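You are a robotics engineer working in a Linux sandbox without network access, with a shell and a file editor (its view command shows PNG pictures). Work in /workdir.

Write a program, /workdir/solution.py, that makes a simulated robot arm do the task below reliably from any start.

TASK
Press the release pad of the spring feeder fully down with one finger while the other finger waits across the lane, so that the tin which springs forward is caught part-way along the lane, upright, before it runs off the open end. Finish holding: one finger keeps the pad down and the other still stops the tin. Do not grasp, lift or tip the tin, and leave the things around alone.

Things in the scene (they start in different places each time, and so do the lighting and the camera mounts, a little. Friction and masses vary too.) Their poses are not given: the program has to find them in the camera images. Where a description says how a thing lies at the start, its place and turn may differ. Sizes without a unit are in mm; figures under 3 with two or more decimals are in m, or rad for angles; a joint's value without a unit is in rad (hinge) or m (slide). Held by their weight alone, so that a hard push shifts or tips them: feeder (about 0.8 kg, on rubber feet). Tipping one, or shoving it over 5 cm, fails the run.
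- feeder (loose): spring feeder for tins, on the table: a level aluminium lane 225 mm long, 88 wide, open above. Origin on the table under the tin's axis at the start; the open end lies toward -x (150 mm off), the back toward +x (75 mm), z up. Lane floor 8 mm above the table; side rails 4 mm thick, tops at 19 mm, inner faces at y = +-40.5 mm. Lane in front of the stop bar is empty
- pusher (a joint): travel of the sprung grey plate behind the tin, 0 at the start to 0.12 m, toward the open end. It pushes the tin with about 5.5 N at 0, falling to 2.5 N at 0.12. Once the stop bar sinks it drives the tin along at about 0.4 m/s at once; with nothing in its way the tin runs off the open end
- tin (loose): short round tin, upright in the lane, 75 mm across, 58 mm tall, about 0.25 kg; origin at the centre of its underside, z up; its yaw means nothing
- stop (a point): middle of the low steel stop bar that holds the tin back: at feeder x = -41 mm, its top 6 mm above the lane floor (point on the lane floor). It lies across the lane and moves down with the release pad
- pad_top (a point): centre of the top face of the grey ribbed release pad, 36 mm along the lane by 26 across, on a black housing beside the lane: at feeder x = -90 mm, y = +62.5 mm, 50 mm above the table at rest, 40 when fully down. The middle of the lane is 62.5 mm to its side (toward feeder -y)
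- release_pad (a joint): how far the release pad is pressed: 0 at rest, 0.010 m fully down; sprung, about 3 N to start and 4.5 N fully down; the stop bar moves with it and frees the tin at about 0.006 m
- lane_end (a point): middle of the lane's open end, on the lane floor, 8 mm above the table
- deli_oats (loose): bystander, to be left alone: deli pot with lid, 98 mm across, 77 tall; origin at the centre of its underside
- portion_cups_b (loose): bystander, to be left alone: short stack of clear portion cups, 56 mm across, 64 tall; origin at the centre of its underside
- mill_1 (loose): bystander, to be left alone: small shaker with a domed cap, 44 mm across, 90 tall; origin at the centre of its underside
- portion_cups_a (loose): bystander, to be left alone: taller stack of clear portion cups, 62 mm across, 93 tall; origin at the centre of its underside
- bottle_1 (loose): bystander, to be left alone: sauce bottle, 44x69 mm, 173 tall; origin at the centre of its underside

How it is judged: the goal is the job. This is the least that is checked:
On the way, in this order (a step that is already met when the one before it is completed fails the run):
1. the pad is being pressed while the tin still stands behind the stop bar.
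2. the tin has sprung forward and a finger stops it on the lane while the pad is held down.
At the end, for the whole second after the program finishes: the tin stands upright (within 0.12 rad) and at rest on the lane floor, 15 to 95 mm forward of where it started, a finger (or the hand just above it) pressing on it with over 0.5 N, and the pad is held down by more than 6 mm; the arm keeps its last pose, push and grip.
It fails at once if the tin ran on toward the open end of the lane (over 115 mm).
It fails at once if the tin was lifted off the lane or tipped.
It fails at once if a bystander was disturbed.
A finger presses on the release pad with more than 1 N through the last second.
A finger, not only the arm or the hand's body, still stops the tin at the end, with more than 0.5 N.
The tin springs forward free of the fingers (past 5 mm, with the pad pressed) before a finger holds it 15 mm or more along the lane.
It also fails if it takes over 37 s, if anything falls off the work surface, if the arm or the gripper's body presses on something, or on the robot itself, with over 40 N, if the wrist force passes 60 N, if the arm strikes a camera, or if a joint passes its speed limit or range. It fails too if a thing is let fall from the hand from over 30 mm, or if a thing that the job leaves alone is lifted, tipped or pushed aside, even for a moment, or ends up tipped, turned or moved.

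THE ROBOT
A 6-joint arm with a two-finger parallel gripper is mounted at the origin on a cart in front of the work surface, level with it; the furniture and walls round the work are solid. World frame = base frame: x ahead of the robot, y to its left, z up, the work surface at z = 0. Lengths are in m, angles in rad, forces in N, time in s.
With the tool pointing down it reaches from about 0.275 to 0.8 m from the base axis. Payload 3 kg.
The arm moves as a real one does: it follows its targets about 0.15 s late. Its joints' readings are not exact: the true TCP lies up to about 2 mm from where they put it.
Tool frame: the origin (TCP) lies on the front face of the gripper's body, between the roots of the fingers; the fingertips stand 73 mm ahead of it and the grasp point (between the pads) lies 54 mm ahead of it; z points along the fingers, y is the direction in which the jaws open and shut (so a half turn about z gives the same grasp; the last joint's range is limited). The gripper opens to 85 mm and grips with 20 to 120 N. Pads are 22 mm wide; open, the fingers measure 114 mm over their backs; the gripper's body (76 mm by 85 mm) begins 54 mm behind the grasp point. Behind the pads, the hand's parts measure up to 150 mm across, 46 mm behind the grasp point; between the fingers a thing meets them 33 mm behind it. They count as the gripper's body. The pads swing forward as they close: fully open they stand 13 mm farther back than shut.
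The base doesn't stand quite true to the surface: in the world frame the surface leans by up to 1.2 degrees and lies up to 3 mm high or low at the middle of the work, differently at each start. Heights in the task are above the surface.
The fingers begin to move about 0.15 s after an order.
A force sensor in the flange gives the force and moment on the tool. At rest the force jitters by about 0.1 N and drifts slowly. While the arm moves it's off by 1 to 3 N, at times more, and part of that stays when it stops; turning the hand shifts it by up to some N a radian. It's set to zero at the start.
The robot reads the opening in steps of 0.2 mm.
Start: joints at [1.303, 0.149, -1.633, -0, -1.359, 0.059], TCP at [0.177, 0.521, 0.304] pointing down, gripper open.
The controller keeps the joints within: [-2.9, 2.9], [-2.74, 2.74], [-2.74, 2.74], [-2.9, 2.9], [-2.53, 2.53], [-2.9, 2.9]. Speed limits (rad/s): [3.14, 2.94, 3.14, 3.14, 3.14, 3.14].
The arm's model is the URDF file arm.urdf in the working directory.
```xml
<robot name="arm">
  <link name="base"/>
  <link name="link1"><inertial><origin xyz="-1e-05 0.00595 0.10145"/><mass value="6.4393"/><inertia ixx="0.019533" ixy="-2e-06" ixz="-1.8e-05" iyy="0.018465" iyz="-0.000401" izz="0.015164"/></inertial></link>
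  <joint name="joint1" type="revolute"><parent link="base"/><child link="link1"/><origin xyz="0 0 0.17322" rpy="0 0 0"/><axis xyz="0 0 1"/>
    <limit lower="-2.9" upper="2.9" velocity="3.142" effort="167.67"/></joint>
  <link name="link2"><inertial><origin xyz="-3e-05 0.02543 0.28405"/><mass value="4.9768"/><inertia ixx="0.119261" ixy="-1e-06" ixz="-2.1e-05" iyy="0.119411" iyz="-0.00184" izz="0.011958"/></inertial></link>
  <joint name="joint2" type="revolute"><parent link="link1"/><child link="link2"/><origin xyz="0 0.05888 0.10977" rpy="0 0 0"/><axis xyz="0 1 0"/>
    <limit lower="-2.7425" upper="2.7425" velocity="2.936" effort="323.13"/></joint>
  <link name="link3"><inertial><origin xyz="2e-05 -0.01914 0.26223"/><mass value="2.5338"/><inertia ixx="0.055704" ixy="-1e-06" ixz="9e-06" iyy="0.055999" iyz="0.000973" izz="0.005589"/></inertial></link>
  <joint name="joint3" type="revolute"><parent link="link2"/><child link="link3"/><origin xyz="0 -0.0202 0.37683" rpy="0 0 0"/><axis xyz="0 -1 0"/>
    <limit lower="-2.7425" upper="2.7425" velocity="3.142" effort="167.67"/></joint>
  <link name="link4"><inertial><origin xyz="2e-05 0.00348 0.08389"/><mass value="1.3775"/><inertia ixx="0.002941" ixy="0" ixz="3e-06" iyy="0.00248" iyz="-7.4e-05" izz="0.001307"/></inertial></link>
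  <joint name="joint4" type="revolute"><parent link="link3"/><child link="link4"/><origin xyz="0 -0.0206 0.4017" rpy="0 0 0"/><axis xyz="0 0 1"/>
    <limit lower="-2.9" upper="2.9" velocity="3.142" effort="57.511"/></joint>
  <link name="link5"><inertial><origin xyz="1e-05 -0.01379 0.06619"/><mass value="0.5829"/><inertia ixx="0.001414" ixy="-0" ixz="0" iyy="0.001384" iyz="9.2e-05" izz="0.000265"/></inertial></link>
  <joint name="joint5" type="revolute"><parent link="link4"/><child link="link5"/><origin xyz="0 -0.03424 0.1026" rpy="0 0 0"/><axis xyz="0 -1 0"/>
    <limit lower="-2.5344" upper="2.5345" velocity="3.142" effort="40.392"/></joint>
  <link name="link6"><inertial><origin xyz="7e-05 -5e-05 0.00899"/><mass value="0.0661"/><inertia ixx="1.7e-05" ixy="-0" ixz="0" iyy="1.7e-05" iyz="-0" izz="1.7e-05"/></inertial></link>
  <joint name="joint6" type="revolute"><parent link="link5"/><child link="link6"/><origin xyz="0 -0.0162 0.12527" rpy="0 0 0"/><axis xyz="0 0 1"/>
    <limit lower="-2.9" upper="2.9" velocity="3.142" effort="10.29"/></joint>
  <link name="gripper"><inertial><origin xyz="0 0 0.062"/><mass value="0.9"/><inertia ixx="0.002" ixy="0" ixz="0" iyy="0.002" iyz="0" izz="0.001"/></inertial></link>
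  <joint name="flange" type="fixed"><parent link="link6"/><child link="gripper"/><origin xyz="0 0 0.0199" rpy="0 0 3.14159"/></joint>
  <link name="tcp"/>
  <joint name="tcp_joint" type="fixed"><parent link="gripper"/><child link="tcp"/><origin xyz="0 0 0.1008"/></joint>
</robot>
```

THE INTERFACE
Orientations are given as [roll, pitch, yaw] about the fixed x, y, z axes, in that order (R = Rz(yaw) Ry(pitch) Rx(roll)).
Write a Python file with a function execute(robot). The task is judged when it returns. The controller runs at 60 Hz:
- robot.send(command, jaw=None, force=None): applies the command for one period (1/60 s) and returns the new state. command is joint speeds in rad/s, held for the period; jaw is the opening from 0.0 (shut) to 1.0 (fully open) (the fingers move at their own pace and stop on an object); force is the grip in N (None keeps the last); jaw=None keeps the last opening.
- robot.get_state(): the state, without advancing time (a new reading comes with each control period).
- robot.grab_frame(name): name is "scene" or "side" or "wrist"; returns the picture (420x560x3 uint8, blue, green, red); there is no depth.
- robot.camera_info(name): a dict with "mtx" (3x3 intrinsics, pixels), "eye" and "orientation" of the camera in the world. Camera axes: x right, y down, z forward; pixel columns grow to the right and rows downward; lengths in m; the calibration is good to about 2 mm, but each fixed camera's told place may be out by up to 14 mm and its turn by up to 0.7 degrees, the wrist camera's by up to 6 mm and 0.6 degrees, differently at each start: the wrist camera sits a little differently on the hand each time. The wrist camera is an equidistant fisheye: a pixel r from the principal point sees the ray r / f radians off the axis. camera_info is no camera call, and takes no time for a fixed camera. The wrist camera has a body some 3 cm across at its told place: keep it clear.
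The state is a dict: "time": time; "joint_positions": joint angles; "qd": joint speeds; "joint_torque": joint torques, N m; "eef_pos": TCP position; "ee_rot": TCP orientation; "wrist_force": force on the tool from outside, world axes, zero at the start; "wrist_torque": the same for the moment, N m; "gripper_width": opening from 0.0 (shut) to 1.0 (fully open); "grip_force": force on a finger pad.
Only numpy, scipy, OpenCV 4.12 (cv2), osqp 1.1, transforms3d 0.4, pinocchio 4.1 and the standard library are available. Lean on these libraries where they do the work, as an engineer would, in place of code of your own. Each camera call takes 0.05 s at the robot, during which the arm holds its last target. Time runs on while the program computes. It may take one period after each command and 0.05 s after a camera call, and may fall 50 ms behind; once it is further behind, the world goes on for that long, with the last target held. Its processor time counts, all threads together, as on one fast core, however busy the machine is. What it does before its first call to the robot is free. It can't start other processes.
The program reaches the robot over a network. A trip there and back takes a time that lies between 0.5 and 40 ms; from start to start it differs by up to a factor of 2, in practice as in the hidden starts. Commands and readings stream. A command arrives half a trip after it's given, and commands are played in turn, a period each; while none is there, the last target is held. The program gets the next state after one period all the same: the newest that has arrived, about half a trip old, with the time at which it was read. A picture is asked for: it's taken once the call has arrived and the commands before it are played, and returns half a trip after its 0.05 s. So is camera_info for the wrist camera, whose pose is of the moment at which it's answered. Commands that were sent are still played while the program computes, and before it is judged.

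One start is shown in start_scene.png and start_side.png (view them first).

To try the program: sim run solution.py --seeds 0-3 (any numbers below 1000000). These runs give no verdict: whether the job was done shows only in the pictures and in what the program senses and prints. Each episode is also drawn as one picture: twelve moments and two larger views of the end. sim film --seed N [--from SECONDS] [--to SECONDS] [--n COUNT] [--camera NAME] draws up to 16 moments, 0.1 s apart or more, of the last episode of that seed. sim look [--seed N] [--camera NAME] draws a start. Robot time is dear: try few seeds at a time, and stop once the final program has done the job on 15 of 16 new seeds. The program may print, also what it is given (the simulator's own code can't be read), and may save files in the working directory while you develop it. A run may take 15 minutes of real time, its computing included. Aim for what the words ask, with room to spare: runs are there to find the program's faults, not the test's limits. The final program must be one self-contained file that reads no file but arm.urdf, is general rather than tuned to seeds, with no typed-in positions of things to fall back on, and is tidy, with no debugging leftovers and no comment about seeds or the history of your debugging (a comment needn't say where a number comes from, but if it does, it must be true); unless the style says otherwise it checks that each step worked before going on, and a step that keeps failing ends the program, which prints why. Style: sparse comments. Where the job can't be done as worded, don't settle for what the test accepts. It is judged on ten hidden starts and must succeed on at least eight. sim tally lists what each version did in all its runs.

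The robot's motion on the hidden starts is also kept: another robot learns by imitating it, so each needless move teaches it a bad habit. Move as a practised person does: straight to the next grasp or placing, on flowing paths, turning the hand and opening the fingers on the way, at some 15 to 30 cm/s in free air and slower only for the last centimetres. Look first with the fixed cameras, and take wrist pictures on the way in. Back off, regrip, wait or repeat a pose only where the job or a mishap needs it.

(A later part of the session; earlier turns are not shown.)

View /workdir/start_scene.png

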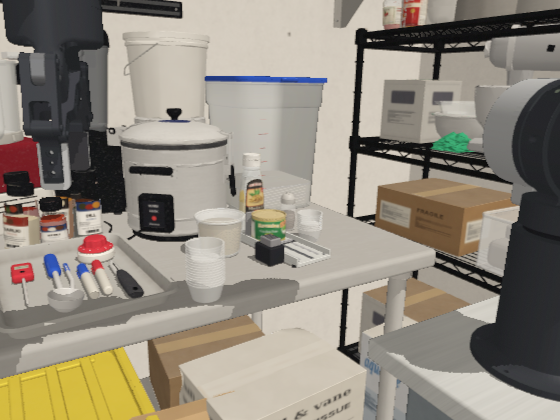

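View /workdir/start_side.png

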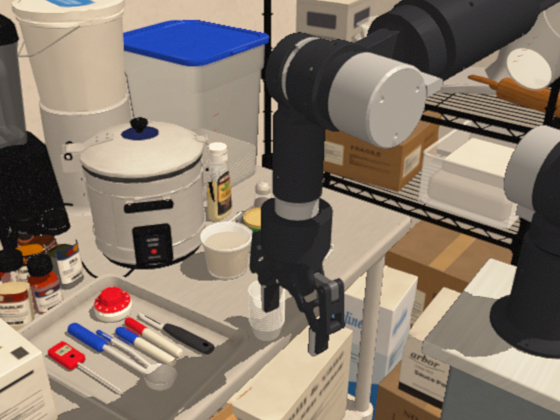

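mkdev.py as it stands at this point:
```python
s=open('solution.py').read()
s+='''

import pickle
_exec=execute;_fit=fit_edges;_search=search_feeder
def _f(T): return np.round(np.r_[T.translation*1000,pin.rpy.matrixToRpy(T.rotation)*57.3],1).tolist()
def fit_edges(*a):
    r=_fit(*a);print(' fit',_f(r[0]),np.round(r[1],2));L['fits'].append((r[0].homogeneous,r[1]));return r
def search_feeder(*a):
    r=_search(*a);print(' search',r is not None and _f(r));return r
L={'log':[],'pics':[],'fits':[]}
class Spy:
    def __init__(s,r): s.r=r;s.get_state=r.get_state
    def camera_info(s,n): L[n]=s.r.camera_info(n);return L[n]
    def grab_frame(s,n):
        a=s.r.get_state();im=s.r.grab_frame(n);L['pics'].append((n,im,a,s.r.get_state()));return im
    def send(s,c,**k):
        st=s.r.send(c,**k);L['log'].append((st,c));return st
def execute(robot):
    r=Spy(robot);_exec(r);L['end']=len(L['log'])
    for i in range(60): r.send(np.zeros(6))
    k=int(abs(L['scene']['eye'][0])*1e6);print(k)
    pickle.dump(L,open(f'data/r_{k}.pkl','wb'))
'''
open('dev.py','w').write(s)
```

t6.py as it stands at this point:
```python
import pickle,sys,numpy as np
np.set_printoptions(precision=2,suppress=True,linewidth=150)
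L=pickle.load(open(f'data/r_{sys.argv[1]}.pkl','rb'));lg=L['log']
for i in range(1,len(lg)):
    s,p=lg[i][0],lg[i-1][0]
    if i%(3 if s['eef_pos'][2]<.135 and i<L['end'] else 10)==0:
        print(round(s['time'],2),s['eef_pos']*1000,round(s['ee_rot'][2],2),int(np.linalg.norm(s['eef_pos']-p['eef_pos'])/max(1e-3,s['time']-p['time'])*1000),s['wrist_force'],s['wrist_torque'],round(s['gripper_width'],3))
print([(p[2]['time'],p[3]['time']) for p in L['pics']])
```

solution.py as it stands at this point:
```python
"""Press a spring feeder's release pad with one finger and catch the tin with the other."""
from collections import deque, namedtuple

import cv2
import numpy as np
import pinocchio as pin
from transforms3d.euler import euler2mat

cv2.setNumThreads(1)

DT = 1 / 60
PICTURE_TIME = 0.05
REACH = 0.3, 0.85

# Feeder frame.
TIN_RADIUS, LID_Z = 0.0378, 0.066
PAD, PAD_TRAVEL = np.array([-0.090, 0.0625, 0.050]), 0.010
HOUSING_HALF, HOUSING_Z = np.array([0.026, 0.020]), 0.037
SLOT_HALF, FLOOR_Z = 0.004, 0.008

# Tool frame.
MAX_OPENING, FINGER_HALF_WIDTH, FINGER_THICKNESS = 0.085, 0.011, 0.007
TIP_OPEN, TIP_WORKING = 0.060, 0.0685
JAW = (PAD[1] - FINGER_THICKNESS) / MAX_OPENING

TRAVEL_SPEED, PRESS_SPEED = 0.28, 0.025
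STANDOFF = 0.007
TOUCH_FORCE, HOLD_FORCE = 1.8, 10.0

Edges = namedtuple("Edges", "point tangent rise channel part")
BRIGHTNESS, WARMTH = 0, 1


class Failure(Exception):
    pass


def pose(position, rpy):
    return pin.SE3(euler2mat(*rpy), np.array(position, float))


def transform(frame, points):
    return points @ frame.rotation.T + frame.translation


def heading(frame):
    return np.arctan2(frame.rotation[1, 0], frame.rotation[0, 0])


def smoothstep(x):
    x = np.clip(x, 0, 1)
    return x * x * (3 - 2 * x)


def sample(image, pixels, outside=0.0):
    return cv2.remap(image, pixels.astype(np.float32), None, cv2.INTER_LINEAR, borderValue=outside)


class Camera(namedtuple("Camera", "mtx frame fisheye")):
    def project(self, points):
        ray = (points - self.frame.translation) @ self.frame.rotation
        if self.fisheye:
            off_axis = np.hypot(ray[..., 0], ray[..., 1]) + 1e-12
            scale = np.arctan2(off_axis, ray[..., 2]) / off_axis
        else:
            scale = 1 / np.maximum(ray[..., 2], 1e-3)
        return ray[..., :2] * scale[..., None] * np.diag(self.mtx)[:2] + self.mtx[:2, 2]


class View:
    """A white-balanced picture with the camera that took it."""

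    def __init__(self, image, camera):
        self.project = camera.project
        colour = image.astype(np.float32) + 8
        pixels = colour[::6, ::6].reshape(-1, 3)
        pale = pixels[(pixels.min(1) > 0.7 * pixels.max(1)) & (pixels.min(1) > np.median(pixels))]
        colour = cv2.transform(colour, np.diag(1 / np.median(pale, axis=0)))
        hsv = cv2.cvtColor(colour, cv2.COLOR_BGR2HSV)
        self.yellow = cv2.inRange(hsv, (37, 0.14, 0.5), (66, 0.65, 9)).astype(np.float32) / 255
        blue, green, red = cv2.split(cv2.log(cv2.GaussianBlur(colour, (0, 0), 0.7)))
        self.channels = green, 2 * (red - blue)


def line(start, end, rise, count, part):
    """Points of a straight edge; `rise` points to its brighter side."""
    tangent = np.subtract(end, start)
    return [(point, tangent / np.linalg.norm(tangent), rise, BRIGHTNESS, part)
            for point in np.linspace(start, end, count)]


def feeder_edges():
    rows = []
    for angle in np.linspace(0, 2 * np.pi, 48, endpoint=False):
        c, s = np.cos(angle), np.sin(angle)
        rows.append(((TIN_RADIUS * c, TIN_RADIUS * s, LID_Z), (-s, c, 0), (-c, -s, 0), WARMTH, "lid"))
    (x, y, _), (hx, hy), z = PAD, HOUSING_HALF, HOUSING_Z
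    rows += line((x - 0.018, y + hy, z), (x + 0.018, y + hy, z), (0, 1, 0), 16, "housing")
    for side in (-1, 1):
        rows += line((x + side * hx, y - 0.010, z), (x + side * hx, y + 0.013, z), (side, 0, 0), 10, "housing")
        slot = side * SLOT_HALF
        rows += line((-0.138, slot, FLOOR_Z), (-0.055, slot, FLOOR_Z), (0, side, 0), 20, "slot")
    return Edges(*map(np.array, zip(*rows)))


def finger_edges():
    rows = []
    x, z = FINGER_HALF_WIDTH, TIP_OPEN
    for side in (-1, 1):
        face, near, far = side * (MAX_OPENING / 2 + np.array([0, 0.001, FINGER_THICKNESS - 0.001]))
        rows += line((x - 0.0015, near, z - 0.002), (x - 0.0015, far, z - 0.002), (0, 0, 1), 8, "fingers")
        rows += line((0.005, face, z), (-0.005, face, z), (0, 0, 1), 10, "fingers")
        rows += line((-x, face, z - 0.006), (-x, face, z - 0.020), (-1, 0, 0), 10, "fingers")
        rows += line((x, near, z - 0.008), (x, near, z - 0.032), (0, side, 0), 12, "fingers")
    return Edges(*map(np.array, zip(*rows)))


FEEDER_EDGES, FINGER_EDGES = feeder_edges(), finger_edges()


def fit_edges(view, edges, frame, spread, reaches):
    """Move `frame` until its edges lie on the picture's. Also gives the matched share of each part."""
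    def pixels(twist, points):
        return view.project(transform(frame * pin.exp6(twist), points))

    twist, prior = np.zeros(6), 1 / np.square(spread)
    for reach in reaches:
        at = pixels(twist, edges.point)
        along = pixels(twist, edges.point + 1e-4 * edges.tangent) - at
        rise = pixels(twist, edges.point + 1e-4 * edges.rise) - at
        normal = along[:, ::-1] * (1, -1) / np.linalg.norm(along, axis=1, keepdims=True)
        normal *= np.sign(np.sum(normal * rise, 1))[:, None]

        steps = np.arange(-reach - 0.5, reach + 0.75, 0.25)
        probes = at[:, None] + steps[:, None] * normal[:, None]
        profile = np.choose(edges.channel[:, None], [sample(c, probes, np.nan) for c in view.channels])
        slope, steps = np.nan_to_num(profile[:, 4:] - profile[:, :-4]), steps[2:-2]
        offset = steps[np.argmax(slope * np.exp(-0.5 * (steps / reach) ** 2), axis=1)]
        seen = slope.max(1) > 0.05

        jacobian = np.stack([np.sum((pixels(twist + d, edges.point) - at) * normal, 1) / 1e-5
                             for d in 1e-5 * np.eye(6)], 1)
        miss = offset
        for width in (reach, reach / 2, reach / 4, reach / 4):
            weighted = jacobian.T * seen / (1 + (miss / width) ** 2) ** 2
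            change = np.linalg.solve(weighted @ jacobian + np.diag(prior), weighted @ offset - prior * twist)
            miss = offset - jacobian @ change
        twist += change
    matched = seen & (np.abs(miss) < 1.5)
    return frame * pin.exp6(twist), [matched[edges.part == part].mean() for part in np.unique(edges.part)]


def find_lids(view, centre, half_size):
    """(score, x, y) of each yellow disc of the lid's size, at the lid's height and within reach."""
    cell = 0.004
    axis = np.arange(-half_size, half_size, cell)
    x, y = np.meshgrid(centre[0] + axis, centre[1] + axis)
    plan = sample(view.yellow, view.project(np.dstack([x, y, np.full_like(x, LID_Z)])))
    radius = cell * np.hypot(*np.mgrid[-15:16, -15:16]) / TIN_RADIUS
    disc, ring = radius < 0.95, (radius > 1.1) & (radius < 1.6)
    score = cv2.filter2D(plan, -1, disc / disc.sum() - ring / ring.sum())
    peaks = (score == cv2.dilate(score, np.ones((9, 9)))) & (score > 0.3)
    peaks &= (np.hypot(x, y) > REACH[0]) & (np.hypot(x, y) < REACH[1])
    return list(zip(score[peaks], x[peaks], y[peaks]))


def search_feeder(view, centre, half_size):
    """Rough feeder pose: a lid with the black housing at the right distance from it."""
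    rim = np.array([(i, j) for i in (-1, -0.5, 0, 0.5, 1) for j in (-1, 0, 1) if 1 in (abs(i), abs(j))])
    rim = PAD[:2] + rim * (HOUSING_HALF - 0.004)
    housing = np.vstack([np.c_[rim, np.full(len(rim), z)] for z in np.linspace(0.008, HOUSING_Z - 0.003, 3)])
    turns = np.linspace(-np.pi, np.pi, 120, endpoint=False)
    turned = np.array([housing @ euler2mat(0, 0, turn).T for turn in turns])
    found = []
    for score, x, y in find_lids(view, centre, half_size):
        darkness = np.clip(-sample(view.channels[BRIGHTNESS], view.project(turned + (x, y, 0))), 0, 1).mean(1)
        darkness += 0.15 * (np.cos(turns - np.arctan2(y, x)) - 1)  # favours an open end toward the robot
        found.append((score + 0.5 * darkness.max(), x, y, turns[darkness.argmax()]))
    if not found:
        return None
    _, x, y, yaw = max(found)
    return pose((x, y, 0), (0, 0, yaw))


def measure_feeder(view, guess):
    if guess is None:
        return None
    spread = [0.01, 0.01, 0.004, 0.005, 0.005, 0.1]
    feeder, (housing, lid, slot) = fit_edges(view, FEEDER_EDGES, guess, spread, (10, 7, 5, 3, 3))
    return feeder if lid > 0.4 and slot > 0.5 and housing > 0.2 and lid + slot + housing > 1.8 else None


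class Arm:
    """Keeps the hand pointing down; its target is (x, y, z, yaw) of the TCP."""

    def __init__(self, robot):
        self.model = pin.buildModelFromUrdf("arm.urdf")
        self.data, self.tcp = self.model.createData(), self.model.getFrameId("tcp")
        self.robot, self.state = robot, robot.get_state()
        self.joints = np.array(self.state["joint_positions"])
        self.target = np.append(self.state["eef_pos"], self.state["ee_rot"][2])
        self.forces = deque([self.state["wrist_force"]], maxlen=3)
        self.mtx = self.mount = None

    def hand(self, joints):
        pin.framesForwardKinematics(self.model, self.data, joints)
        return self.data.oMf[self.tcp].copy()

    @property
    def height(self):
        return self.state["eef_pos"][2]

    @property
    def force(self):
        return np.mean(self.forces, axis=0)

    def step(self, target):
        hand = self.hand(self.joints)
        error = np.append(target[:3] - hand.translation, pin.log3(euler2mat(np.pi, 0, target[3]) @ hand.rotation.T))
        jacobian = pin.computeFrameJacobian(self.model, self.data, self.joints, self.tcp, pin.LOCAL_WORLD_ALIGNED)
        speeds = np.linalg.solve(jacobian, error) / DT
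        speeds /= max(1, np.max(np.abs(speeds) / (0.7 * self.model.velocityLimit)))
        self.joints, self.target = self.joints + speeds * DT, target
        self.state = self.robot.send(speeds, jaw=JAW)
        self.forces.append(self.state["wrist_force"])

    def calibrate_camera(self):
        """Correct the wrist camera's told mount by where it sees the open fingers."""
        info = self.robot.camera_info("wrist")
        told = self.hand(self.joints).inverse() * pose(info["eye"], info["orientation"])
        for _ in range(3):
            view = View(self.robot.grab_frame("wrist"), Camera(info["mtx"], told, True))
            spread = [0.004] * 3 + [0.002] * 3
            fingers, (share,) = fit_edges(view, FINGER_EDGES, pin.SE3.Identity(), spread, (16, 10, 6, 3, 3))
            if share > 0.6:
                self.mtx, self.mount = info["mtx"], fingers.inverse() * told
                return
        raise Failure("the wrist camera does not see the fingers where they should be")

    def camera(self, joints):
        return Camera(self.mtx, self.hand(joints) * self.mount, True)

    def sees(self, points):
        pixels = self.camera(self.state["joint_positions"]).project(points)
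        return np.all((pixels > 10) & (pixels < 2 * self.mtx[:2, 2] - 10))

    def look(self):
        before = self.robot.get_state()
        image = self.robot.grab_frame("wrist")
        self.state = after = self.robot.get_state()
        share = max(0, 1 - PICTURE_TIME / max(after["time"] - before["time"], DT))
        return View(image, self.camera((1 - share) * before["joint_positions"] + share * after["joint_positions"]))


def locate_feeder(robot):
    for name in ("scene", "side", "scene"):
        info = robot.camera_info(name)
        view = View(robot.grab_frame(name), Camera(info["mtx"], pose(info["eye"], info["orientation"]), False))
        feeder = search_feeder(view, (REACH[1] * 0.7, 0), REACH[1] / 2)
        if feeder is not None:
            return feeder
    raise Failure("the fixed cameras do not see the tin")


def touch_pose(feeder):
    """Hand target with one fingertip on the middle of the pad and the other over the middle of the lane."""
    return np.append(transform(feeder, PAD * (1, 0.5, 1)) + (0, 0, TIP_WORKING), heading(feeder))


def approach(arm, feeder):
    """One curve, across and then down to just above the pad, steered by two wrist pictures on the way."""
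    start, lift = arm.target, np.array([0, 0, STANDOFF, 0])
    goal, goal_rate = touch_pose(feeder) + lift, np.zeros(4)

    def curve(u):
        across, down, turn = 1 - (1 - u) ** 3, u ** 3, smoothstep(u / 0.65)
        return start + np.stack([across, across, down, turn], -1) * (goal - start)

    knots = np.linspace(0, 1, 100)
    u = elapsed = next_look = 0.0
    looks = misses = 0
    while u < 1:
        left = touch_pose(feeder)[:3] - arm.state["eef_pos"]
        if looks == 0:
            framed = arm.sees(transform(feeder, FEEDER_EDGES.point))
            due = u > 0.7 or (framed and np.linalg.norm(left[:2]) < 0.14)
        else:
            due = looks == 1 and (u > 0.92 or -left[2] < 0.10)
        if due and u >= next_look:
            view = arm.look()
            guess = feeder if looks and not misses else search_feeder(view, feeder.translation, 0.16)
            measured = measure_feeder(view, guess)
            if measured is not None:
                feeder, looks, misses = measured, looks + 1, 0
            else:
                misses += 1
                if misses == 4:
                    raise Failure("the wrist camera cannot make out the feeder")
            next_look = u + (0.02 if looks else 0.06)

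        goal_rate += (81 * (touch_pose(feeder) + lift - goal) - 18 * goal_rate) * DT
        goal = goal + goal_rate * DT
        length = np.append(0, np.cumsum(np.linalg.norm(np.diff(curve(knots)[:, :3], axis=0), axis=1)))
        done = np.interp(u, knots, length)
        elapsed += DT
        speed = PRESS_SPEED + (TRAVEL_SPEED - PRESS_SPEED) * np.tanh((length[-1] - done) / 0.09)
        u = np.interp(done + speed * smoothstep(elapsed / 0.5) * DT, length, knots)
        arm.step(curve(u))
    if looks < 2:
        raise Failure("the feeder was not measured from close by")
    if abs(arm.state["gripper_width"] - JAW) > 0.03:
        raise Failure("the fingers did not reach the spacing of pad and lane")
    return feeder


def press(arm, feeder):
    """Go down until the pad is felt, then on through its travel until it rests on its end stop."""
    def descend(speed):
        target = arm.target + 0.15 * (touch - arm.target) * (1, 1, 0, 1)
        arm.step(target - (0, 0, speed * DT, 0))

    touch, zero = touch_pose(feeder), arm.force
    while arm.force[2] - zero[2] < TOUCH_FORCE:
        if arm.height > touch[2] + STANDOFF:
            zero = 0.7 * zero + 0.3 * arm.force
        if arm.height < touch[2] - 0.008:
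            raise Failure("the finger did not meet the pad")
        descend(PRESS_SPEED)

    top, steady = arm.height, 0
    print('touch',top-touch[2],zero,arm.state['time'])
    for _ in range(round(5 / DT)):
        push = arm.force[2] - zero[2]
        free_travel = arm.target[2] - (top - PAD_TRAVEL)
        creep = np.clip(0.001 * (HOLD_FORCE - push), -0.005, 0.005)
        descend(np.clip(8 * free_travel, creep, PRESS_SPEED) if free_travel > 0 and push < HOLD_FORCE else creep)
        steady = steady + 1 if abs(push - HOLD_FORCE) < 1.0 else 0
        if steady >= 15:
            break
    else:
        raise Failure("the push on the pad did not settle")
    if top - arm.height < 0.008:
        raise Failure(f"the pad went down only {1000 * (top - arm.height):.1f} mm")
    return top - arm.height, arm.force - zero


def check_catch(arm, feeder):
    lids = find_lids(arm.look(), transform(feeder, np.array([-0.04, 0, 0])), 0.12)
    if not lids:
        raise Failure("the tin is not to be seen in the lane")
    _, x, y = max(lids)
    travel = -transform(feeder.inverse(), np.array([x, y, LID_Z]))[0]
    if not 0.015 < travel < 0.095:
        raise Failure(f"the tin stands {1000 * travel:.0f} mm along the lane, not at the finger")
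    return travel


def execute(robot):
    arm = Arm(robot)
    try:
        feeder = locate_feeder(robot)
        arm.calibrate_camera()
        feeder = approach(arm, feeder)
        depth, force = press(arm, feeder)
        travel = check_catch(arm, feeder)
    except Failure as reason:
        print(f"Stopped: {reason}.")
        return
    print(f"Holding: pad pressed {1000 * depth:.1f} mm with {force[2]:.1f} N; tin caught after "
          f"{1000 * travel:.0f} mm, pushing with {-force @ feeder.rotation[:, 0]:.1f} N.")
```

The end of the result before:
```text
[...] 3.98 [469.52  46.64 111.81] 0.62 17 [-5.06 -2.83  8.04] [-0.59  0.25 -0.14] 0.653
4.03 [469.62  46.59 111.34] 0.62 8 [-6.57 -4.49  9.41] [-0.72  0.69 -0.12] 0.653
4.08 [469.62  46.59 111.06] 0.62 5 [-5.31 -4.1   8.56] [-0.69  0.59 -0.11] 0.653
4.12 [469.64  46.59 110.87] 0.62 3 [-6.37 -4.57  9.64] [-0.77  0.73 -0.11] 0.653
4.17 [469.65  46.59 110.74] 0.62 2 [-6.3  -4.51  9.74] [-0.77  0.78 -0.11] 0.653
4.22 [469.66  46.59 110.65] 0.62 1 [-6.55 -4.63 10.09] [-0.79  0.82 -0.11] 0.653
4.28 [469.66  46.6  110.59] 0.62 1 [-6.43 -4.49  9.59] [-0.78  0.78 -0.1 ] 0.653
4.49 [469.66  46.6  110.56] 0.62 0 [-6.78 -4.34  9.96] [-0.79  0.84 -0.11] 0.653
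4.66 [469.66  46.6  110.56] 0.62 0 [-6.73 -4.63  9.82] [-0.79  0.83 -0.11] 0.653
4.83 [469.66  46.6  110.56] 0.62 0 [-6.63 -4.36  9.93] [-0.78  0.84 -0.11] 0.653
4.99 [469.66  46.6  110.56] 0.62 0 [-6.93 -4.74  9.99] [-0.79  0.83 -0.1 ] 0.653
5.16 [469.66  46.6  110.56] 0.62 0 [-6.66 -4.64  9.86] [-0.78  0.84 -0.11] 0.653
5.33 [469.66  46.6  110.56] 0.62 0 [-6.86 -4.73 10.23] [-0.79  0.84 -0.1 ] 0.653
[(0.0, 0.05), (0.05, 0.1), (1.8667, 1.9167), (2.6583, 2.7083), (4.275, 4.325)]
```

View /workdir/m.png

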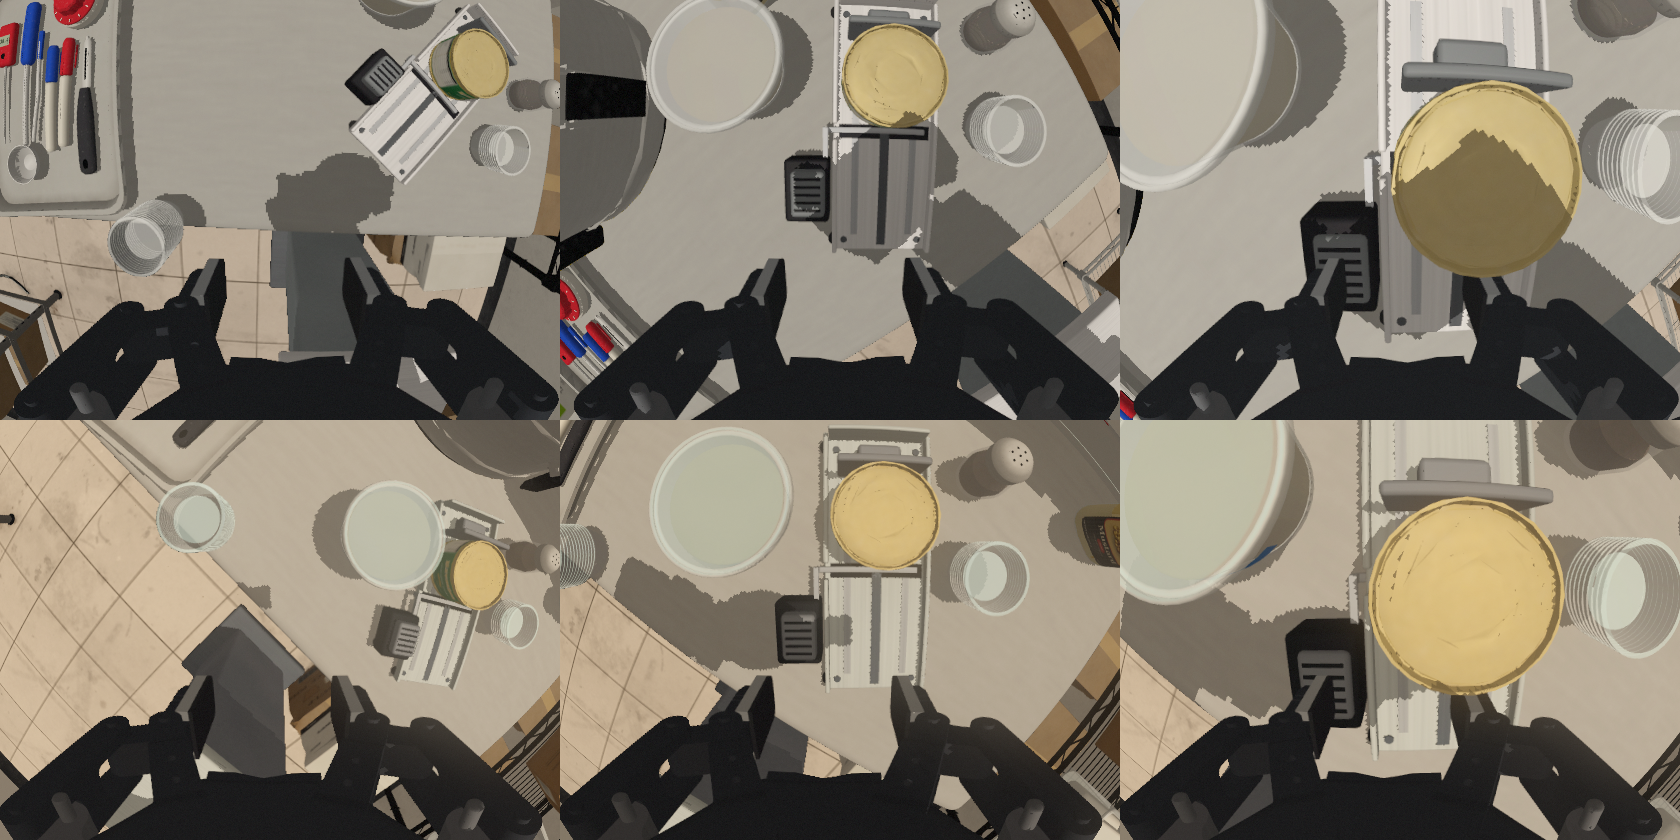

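```bash
cd /workdir; python3 - <<'E'
s=open('solution.py').read()
s=s.replace("0.060, 0.0685","0.060, 0.0745").replace("1.8, 10.0","1.8, 15.0").replace("(37, 0.14, 0.5)","(37, 0.14, 0.3)")
s=s.replace("maxlen=3)","maxlen=24)").replace("return np.mean(self.forces, axis=0)","return np.mean(list(self.forces)[-3:], axis=0)")
s=s.replace('''    touch, zero = touch_pose(feeder), arm.force
    while arm.force[2] - zero[2] < TOUCH_FORCE:
        if arm.height > touch[2] + STANDOFF:
            zero = 0.7 * zero + 0.3 * arm.force
''','''    touch = touch_pose(feeder)
    while True:
        zero = np.median(arm.forces, axis=0)  # the sensor drifts, whereas the pad's preload comes as a step
        if arm.force[2] - zero[2] > TOUCH_FORCE and arm.height < touch[2] + STANDOFF:
            break
''')
open('solution.py','w').write(s)
E
python3 mkdev.py; sim run dev.py --seeds 2-3 | tee out.txt; for k in $(grep -E '^ +[0-9]+$' out.txt); do python3 t6.py $k | tail -36; done
```

```text
seed 2: ran (11.18 s)
  peaks (forces smoothed over 0.04 s; joint_speed as a share of its limit): {'wrist_N': 27.23, 'joint_speed': 0.33}
  printed:
     search [482.0, -25.0, 0.0, 0.0, 0.0, -30.0]
     fit [-4.1, -0.1, -0.0, -0.1, 0.0, 0.1] [0.95]
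     search [542.0, -73.0, 0.0, 0.0, 0.0, -33.0]
     fit [538.8, -65.3, 10.7, -0.2, -0.1, -32.5] [0.69 0.88 0.48]
     search [542.0, -77.0, 0.0, 0.0, 0.0, -36.0]
     fit [542.4, -71.8, 3.3, -0.1, -0.1, -32.3] [0.89 0.85 0.85]
     fit [547.5, -77.5, -7.2, -0.1, -0.1, -33.2] [1.   0.79 1.  ]
    touch 9.610467676300638e-05 [-1.90971662 -0.51659626  0.610352  ] 3.8833
    Stopped: the push on the pad did not settle.
    288657
seed 3: ran (11.25 s, 0.05 s of it while the program computed)
  peaks (forces smoothed over 0.04 s; joint_speed as a share of its limit): {'wrist_N': 25.78, 'joint_speed': 0.22}
  printed:
     search [562.0, 47.0, 0.0, 0.0, 0.0, 6.0]
     fit [0.7, -0.5, -3.3, 0.0, 0.0, -0.0] [1.]
     search [562.0, 39.0, 0.0, 0.0, 0.0, 6.0]
     fit [566.0, 34.3, -6.0, -0.1, -0.0, 6.3] [0.56 0.71 1.  ]
     fit [566.6, 35.3, -7.9, -0.2, -0.3, 6.3] [0.78 0.94 1.  ]
    touch -0.0012946511211452127 [ 0.18211965 -0.96132274  0.03555964] 3.95
    Stopped: the push on the pad did not settle.
    281559
seed 2 drawn, picture: /workdir/pics/film_8_2.png
seed 3 drawn, picture: /workdir/pics/film_8_3.png
2 run
7.47 [489.79  -1.79 107.42] -0.58 1 [-6.72  3.41 10.48] [ 0.94  0.78 -0.1 ] 0.653
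7.52 [489.8   -1.79 107.42] -0.58 0 [-7.16  3.49 10.4 ] [ 0.97  0.87 -0.08] 0.653
7.57 [489.76  -1.79 107.33] -0.58 2 [-7.03  4.02 15.09] [ 1.04  0.79 -0.09] 0.653
7.62 [489.78  -1.79 107.29] -0.58 0 [-8.18  4.14 18.18] [ 1.06  1.03 -0.07] 0.653
7.67 [489.77  -1.79 107.21] -0.58 3 [-7.53  4.61 20.06] [ 1.2   0.87 -0.03] 0.653
7.72 [489.78  -1.77 107.05] -0.58 2 [-8.4   5.71 24.68] [ 1.5   0.97 -0.02] 0.653
7.77 [489.81  -1.76 107.02] -0.58 0 [-9.07  5.98 25.46] [ 1.59  1.07 -0.01] 0.653
7.82 [489.8   -1.76 107.02] -0.58 0 [-8.92  6.08 25.78] [ 1.59  1.07 -0.  ] 0.653
7.87 [489.8   -1.76 107.02] -0.58 0 [-9.34  6.17 25.66] [ 1.59  1.07 -0.  ] 0.653
7.92 [489.8   -1.76 107.02] -0.58 0 [-9.42  5.89 25.79] [ 1.6   1.07 -0.01] 0.653
7.97 [489.8   -1.76 107.02] -0.58 0 [-8.96  6.02 25.73] [ 1.6   1.08 -0.  ] 0.653
8.02 [489.8   -1.76 107.02] -0.58 0 [-9.35  5.86 25.67] [ 1.59  1.07 -0.  ] 0.653
8.07 [489.81  -1.76 107.02] -0.58 0 [-9.2   6.2  25.63] [ 1.6   1.07 -0.  ] 0.653
8.12 [489.8   -1.76 107.02] -0.58 0 [-9.28  6.21 25.57] [ 1.59  1.08 -0.01] 0.653
8.17 [489.8   -1.76 107.02] -0.58 0 [-9.06  5.87 25.55] [ 1.59  1.07 -0.01] 0.653
8.22 [489.8   -1.76 107.02] -0.58 0 [-9.16  5.92 25.64] [1.59 1.07 0.  ] 0.653
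8.27 [489.8   -1.76 107.02] -0.58 0 [-9.24  6.26 25.65] [ 1.59  1.07 -0.  ] 0.653
8.32 [489.8   -1.76 107.02] -0.58 0 [-9.08  5.97 25.63] [ 1.6   1.07 -0.  ] 0.653
8.37 [489.8   -1.76 107.02] -0.58 0 [-9.23  6.18 25.7 ] [ 1.59  1.07 -0.  ] 0.653
8.42 [489.8   -1.76 107.02] -0.58 0 [-9.26  6.02 25.61] [ 1.6   1.06 -0.01] 0.653
8.47 [489.8   -1.76 107.02] -0.58 0 [-9.05  6.09 25.69] [ 1.59  1.07 -0.01] 0.653
8.52 [489.8   -1.76 107.02] -0.58 0 [-9.02  5.85 25.56] [1.59 1.06 0.  ] 0.653
8.57 [489.8   -1.77 107.02] -0.58 0 [-9.01  5.92 25.69] [ 1.59  1.06 -0.  ] 0.653
8.62 [489.8   -1.76 107.02] -0.58 0 [-9.3   5.82 25.59] [ 1.59  1.07 -0.01] 0.653
8.67 [489.8   -1.76 107.02] -0.58 0 [-9.04  5.83 25.62] [ 1.59  1.06 -0.01] 0.653
8.72 [489.74  -1.77 107.03] -0.58 0 [-6.31  5.56 23.99] [ 1.56  0.55 -0.03] 0.653
8.77 [489.73  -1.77 107.03] -0.58 0 [-6.45  5.46 23.81] [ 1.55  0.53 -0.03] 0.653
8.82 [489.74  -1.77 107.03] -0.58 0 [-6.04  5.51 23.94] [ 1.55  0.51 -0.03] 0.653
8.87 [489.7   -1.78 107.04] -0.58 1 [-5.1   5.45 23.71] [ 1.52  0.31 -0.07] 0.653
8.93 [489.64  -1.79 107.05] -0.58 0 [-3.09  5.14 22.55] [ 1.49 -0.01 -0.12] 0.653
9.1 [489.64  -1.78 107.05] -0.58 0 [-3.31  5.09 22.41] [ 1.49 -0.02 -0.11] 0.653
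9.27 [489.64  -1.79 107.04] -0.58 0 [-3.41  5.09 22.75] [ 1.49 -0.01 -0.11] 0.653
9.43 [489.64  -1.79 107.05] -0.58 0 [-3.33  5.55 22.59] [ 1.49 -0.01 -0.12] 0.653
9.6 [489.64  -1.79 107.05] -0.58 0 [-3.33  4.98 22.5 ] [ 1.48 -0.02 -0.11] 0.653
9.77 [489.64  -1.79 107.05] -0.58 0 [-3.08  5.27 22.52] [ 1.48 -0.01 -0.12] 0.653
[(0.0, 0.05), (0.05, 0.1), (1.9, 1.95), (2.0667, 2.1167), (2.6167, 2.6667)]
7.52 [473.81  56.7  105.2 ] 0.11 0 [-5.74 -0.1   9.83] [ 0.46  0.94 -0.13] 0.653
7.57 [473.79  56.7  105.12] 0.11 3 [-5.79  0.17 12.48] [ 0.54  0.92 -0.15] 0.653
7.62 [473.83  56.72 104.95] 0.11 3 [-8.3   0.58 21.57] [ 0.66  1.35 -0.09] 0.653
7.67 [473.83  56.72 104.85] 0.11 1 [-8.38  1.02 23.23] [ 0.83  1.39 -0.06] 0.653
7.72 [473.83  56.72 104.84] 0.11 0 [-8.99  0.7  24.14] [ 0.83  1.45 -0.06] 0.653
7.77 [473.83  56.72 104.84] 0.11 0 [-8.51  0.99 24.22] [ 0.83  1.44 -0.06] 0.653
7.82 [473.83  56.72 104.84] 0.11 0 [-8.47  0.96 24.42] [ 0.83  1.44 -0.06] 0.653
7.87 [473.83  56.72 104.83] 0.11 0 [-8.55  0.77 24.23] [ 0.83  1.46 -0.06] 0.653
7.92 [473.82  56.72 104.83] 0.11 0 [-8.78  0.82 24.16] [ 0.83  1.44 -0.06] 0.653
7.97 [473.82  56.72 104.83] 0.11 0 [-8.41  0.97 24.28] [ 0.82  1.44 -0.06] 0.653
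8.02 [473.83  56.72 104.83] 0.11 0 [-8.71  0.94 24.33] [ 0.82  1.44 -0.06] 0.653
8.07 [473.83  56.72 104.83] 0.11 0 [-8.5   0.95 24.21] [ 0.83  1.45 -0.06] 0.653
8.12 [473.83  56.72 104.83] 0.11 0 [-8.57  0.57 24.15] [ 0.83  1.44 -0.05] 0.653
8.17 [473.83  56.72 104.83] 0.11 0 [-8.62  1.05 24.02] [ 0.83  1.44 -0.06] 0.653
8.22 [473.83  56.72 104.84] 0.11 0 [-8.58  0.93 24.16] [ 0.83  1.44 -0.06] 0.653
8.27 [473.83  56.72 104.83] 0.11 0 [-8.47  0.82 24.19] [ 0.83  1.45 -0.06] 0.653
8.32 [473.83  56.72 104.83] 0.11 0 [-8.86  0.65 24.09] [ 0.83  1.44 -0.06] 0.653
8.37 [473.83  56.72 104.84] 0.11 0 [-8.77  0.71 24.16] [ 0.83  1.45 -0.06] 0.653
8.42 [473.83  56.72 104.83] 0.11 0 [-8.71  0.9  24.01] [ 0.83  1.45 -0.05] 0.653
8.47 [473.83  56.72 104.84] 0.11 0 [-8.65  0.82 24.29] [ 0.83  1.45 -0.06] 0.653
8.52 [473.83  56.72 104.83] 0.11 0 [-8.57  1.   24.32] [ 0.83  1.45 -0.07] 0.653
8.57 [473.83  56.72 104.83] 0.11 0 [-8.75  0.85 24.1 ] [ 0.82  1.45 -0.06] 0.653
8.62 [473.83  56.72 104.83] 0.11 0 [-8.97  1.22 24.04] [ 0.84  1.45 -0.05] 0.653
8.67 [473.82  56.72 104.84] 0.11 0 [-7.75  0.91 23.99] [ 0.85  1.29 -0.06] 0.653
8.72 [473.78  56.71 104.84] 0.11 0 [-6.05  1.49 21.88] [ 0.93  0.94 -0.08] 0.653
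8.77 [473.79  56.71 104.84] 0.11 0 [-5.58  1.25 21.99] [ 0.93  0.93 -0.08] 0.653
8.82 [473.78  56.71 104.84] 0.11 0 [-5.43  1.29 21.7 ] [ 0.93  0.92 -0.07] 0.653
8.87 [473.73  56.69 104.85] 0.11 1 [-3.35  1.29 20.47] [ 0.93  0.46 -0.15] 0.653
8.92 [473.72  56.69 104.86] 0.11 0 [-2.69  1.4  20.49] [ 0.92  0.35 -0.17] 0.653
9.1 [473.68  56.66 105.18] 0.11 0 [-0.17  0.26  8.38] [ 0.53 -0.03 -0.26] 0.653
9.27 [473.68  56.67 105.18] 0.11 0 [-0.39  0.22  8.32] [ 0.53 -0.03 -0.26] 0.653
9.43 [473.68  56.67 105.18] 0.11 0 [-0.35  0.36  8.37] [ 0.53 -0.03 -0.26] 0.653
9.6 [473.68  56.67 105.18] 0.11 0 [-0.56 -0.01  8.43] [ 0.53 -0.03 -0.26] 0.653
9.77 [473.68  56.67 105.18] 0.11 0 [-0.15  0.16  8.64] [ 0.52 -0.04 -0.26] 0.653
9.93 [473.68  56.66 105.18] 0.11 0 [-0.45 -0.18  8.53] [ 0.52 -0.04 -0.26] 0.653
[(0.0, 0.05), (0.05, 0.1), (1.9333, 1.9833), (2.6833, 2.7333)]
```

```bash
cd /workdir; python3 t6.py 281559 | awk '$1>3.8 && $1<5.6'; python3 -c "
import pickle,cv2,numpy as np
cv2.imwrite('m.png',np.hstack([p[1] for p in pickle.load(open(f'data/r_288657.pkl','rb'))['pics'][2:5]]))"
```

View /workdir/m.png

```text
3.82 [473.94  56.7  118.14] 0.11 25 [ 0.98 -0.9   0.26] [-0.02 -0.   -0.01] 0.653
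3.87 [473.93  56.7  116.85] 0.11 25 [-0.29 -0.65 -0.16] [-0.01 -0.   -0.01] 0.653
3.92 [473.91  56.7  115.57] 0.11 25 [ 0.45 -0.59  0.95] [ 0.02  0.01 -0.  ] 0.653
3.97 [473.95  56.71 114.41] 0.11 22 [-0.75 -0.4   3.61] [0.18 0.16 0.02] 0.653
4.02 [473.98  56.72 113.25] 0.11 23 [-0.32 -0.82  3.65] [0.18 0.19 0.02] 0.653
4.07 [474.    56.72 112.03] 0.11 24 [-0.65 -0.94  3.79] [0.2  0.2  0.03] 0.653
4.12 [474.02  56.73 110.76] 0.11 25 [-0.74 -0.77  4.09] [0.22 0.18 0.03] 0.653
4.17 [474.05  56.73 109.49] 0.11 24 [ 0.02 -0.43  3.54] [0.21 0.04 0.  ] 0.653
4.22 [474.06  56.73 108.32] 0.11 22 [ 0.51 -0.45  3.64] [0.22 0.07 0.01] 0.653
4.27 [473.79  56.68 107.31] 0.11 22 [-2.79  0.71  7.12] [ 0.14  0.68 -0.09] 0.653
4.32 [473.67  56.65 106.73] 0.11 8 [-2.52 -1.05  9.87] [-0.    0.37 -0.26] 0.653
4.37 [473.72  56.66 106.37] 0.11 5 [-3.49 -1.23  9.38] [-0.01  0.48 -0.22] 0.653
4.42 [473.73  56.66 106.11] 0.11 5 [-3.93 -1.11  9.36] [-0.02  0.53 -0.21] 0.653
4.47 [473.76  56.67 105.87] 0.11 4 [-4.24 -0.96  9.53] [-0.02  0.59 -0.21] 0.653
4.52 [473.78  56.67 105.65] 0.11 4 [-4.82 -0.95  9.15] [-0.01  0.65 -0.2 ] 0.653
4.57 [473.8   56.68 105.43] 0.11 4 [-4.89 -0.9   9.81] [-0.02  0.7  -0.19] 0.653
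4.62 [473.81  56.68 105.25] 0.11 3 [-5.75 -0.8  13.2 ] [ 0.21  0.86 -0.15] 0.653
4.67 [473.82  56.69 105.14] 0.11 1 [-6.22 -0.02 16.03] [ 0.39  0.99 -0.13] 0.653
4.72 [473.82  56.7  105.07] 0.11 0 [-7.13  0.08 17.82] [ 0.49  1.12 -0.1 ] 0.653
4.77 [473.82  56.7  105.02] 0.11 0 [-7.06  0.36 18.61] [ 0.56  1.14 -0.1 ] 0.653
4.82 [473.83  56.71 105.02] 0.11 0 [-7.46  0.34 18.99] [ 0.56  1.18 -0.09] 0.653
4.87 [473.83  56.71 105.02] 0.11 0 [-7.53  0.43 19.04] [ 0.56  1.18 -0.1 ] 0.653
4.92 [473.82  56.7  105.02] 0.11 0 [-7.55  0.22 18.79] [ 0.56  1.18 -0.1 ] 0.653
4.97 [473.82  56.71 105.02] 0.11 0 [-7.36  0.38 19.02] [ 0.57  1.18 -0.1 ] 0.653
5.02 [473.82  56.71 105.02] 0.11 0 [-7.55  0.26 18.97] [ 0.56  1.18 -0.09] 0.653
5.07 [473.82  56.71 105.02] 0.11 0 [-7.23  0.15 19.04] [ 0.56  1.19 -0.1 ] 0.653
5.12 [473.83  56.71 105.02] 0.11 0 [-7.28  0.23 19.06] [ 0.56  1.18 -0.09] 0.653
5.17 [473.83  56.71 105.02] 0.11 0 [-7.38  0.33 18.66] [ 0.56  1.18 -0.1 ] 0.653
5.22 [473.82  56.71 105.02] 0.11 0 [-7.64  0.39 18.75] [ 0.56  1.19 -0.1 ] 0.653
5.27 [473.83  56.7  105.02] 0.11 0 [-7.23  0.22 18.76] [ 0.56  1.17 -0.09] 0.653
5.32 [473.83  56.71 105.02] 0.11 0 [-7.61  0.07 19.15] [ 0.56  1.19 -0.1 ] 0.653
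5.37 [473.82  56.71 105.02] 0.11 0 [-7.3   0.43 19.06] [ 0.57  1.18 -0.09] 0.653
5.42 [473.82  56.71 105.02] 0.11 0 [-7.43  0.17 18.82] [ 0.56  1.18 -0.09] 0.653
5.47 [473.82  56.71 105.02] 0.11 0 [-7.44  0.4  18.89] [ 0.56  1.19 -0.09] 0.653
5.52 [473.82  56.71 105.01] 0.11 0 [-7.42  0.82 19.04] [ 0.56  1.18 -0.1 ] 0.653
5.57 [473.83  56.71 105.02] 0.11 0 [-7.46  0.36 18.83] [ 0.56  1.18 -0.09] 0.653
```

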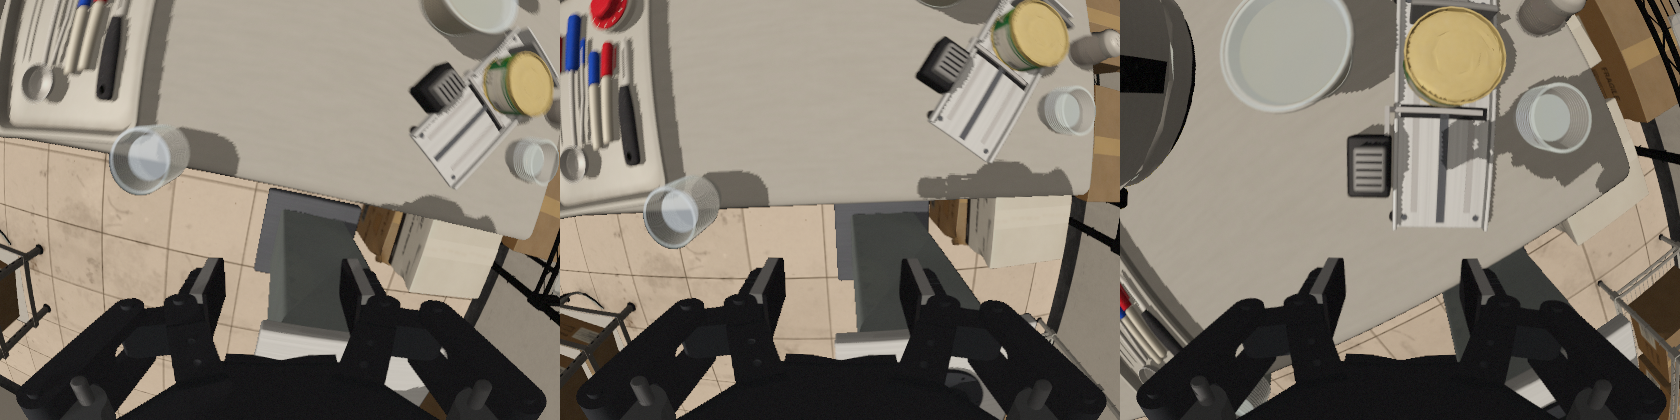

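```bash
cd /workdir; cat > t7.py <<'E'
from solution import *
import pickle
np.set_printoptions(precision=1,suppress=True)
def f(T): return np.r_[T.translation*1000,pin.rpy.matrixToRpy(T.rotation)*57.3]
for k in (280203,255464):
    d=pickle.load(open(f'data/p_{k}.pkl','rb'))
    im,w=d['wrist'];s=d['state'];told=pose(s['eef_pos'],s['ee_rot']).inverse()*pose(w['eye'],w['orientation'])
    m=fit_edges(View(im,Camera(w['mtx'],told,True)),FINGER_EDGES,pin.SE3.Identity(),[.004]*3+[.002]*3,(16,10,6,3,3))[0].inverse()*told
    for i in (3,4,5,6,7,8):
        im,t0,_,n=d['pics'][i];s=d['log'][n-1][0]
        v=View(im,Camera(w['mtx'],pose(s['eef_pos'],s['ee_rot'])*m,True))
        for sp in (.005,.02):
          T,q=fit_edges(v,FEEDER_EDGES,search_feeder(v,(.55,0),.16),[.01,.01,.004,sp,sp,.1],(10,7,5,3,3));print(i,sp,f(T),transform(T,PAD)*1000,np.array(q)*100)
E
python3 t7.py
```

```text
3 0.005 [561.8 -24.2  -1.4   0.   -0.1 -38. ] [529.3  80.5  48.5] [100.   91.7 100. ]
3 0.02 [562.2 -25.   -0.9  -0.5  -1.4 -38.1] [529.3  80.8  46.3] [100.   95.8 100. ]
4 0.005 [562.5 -27.1  -3.2  -0.1  -0.1 -38.8] [531.4  78.   46.6] [100. 100. 100.]
4 0.02 [562.7 -27.7  -1.9  -0.7  -1.1 -38.8] [531.4  78.5  45.5] [100. 100. 100.]
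5 0.005 [562.8 -26.9  -3.1  -0.   -0.1 -38.8] [531.7  78.3  46.7] [100. 100. 100.]
5 0.02 [563.1 -27.3  -2.1  -0.4  -1.  -38.8] [531.7  78.6  45.9] [100. 100. 100.]
6 0.005 [563.  -26.5  -3.5  -0.   -0.1 -39. ] [532.4  78.8  46.4] [100.   62.5 100. ]
6 0.02 [563.4 -26.6  -3.    0.   -0.5 -39. ] [532.4  78.8  46.3] [100.   62.5 100. ]
7 0.005 [563.2 -26.4  -2.9   0.   -0.1 -39.2] [532.9  79.   47. ] [100.   62.5 100. ]
7 0.02 [563.8 -26.4  -2.5   0.3  -0.6 -39.1] [532.7  78.9  47. ] [100.   62.5 100. ]
8 0.005 [564.3 -26.3  -1.3   0.1  -0.1 -39.1] [533.8  79.   48.6] [ 97.2  81.2 100. ]
8 0.02 [565.1 -26.5  -0.6   0.8  -1.6 -39.2] [533.3  79.1  47.8] [100.   91.7 100. ]
3 0.005 [560.4  75.8  -4.3  -0.2  -0.   36. ] [450.7  73.6  45.4] [100.   95.8 100. ]
3 0.02 [560.7  75.5  -3.9  -0.8  -0.2  35.8] [450.6  73.9  44.8] [100.   95.8 100. ]
4 0.005 [560.2  76.3  -5.4   0.   -0.1  35.9] [450.6  74.2  44.5] [100.   95.8 100. ]
4 0.02 [560.5  76.7  -4.5   0.2  -0.8  35.9] [450.5  73.9  44.5] [100.   95.8 100. ]
5 0.005 [560.3  76.2  -4.8   0.   -0.1  35.9] [450.7  74.   45.1] [100.   95.8 100. ]
5 0.02 [560.5  76.6  -4.3   0.2  -0.6  35.9] [450.6  73.9  45. ] [100.   95.8 100. ]
6 0.005 [560.5  75.9  -4.5  -0.   -0.1  36. ] [450.8  73.6  45.4] [100.   68.8 100. ]
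6 0.02 [560.7  76.1  -4.   -0.1  -0.5  36. ] [450.7  73.6  45. ] [100.   66.7 100. ]
7 0.005 [560.8  75.7  -3.8  -0.1  -0.   35.9] [451.1  73.5  46.1] [100.   68.8 100. ]
7 0.02 [560.9  75.3  -3.5  -0.6   0.   35.8] [451.   73.7  45.8] [100.   68.8 100. ]
8 0.005 [561.2  74.8  -3.5  -0.3   0.   36. ] [451.5  72.8  46.2] [ 94.4  81.2 100. ]
8 0.02 [561.4  74.3  -3.2  -1.4  -0.2  35.9] [451.   73.   44.9] [ 75.   97.9 100. ]
```

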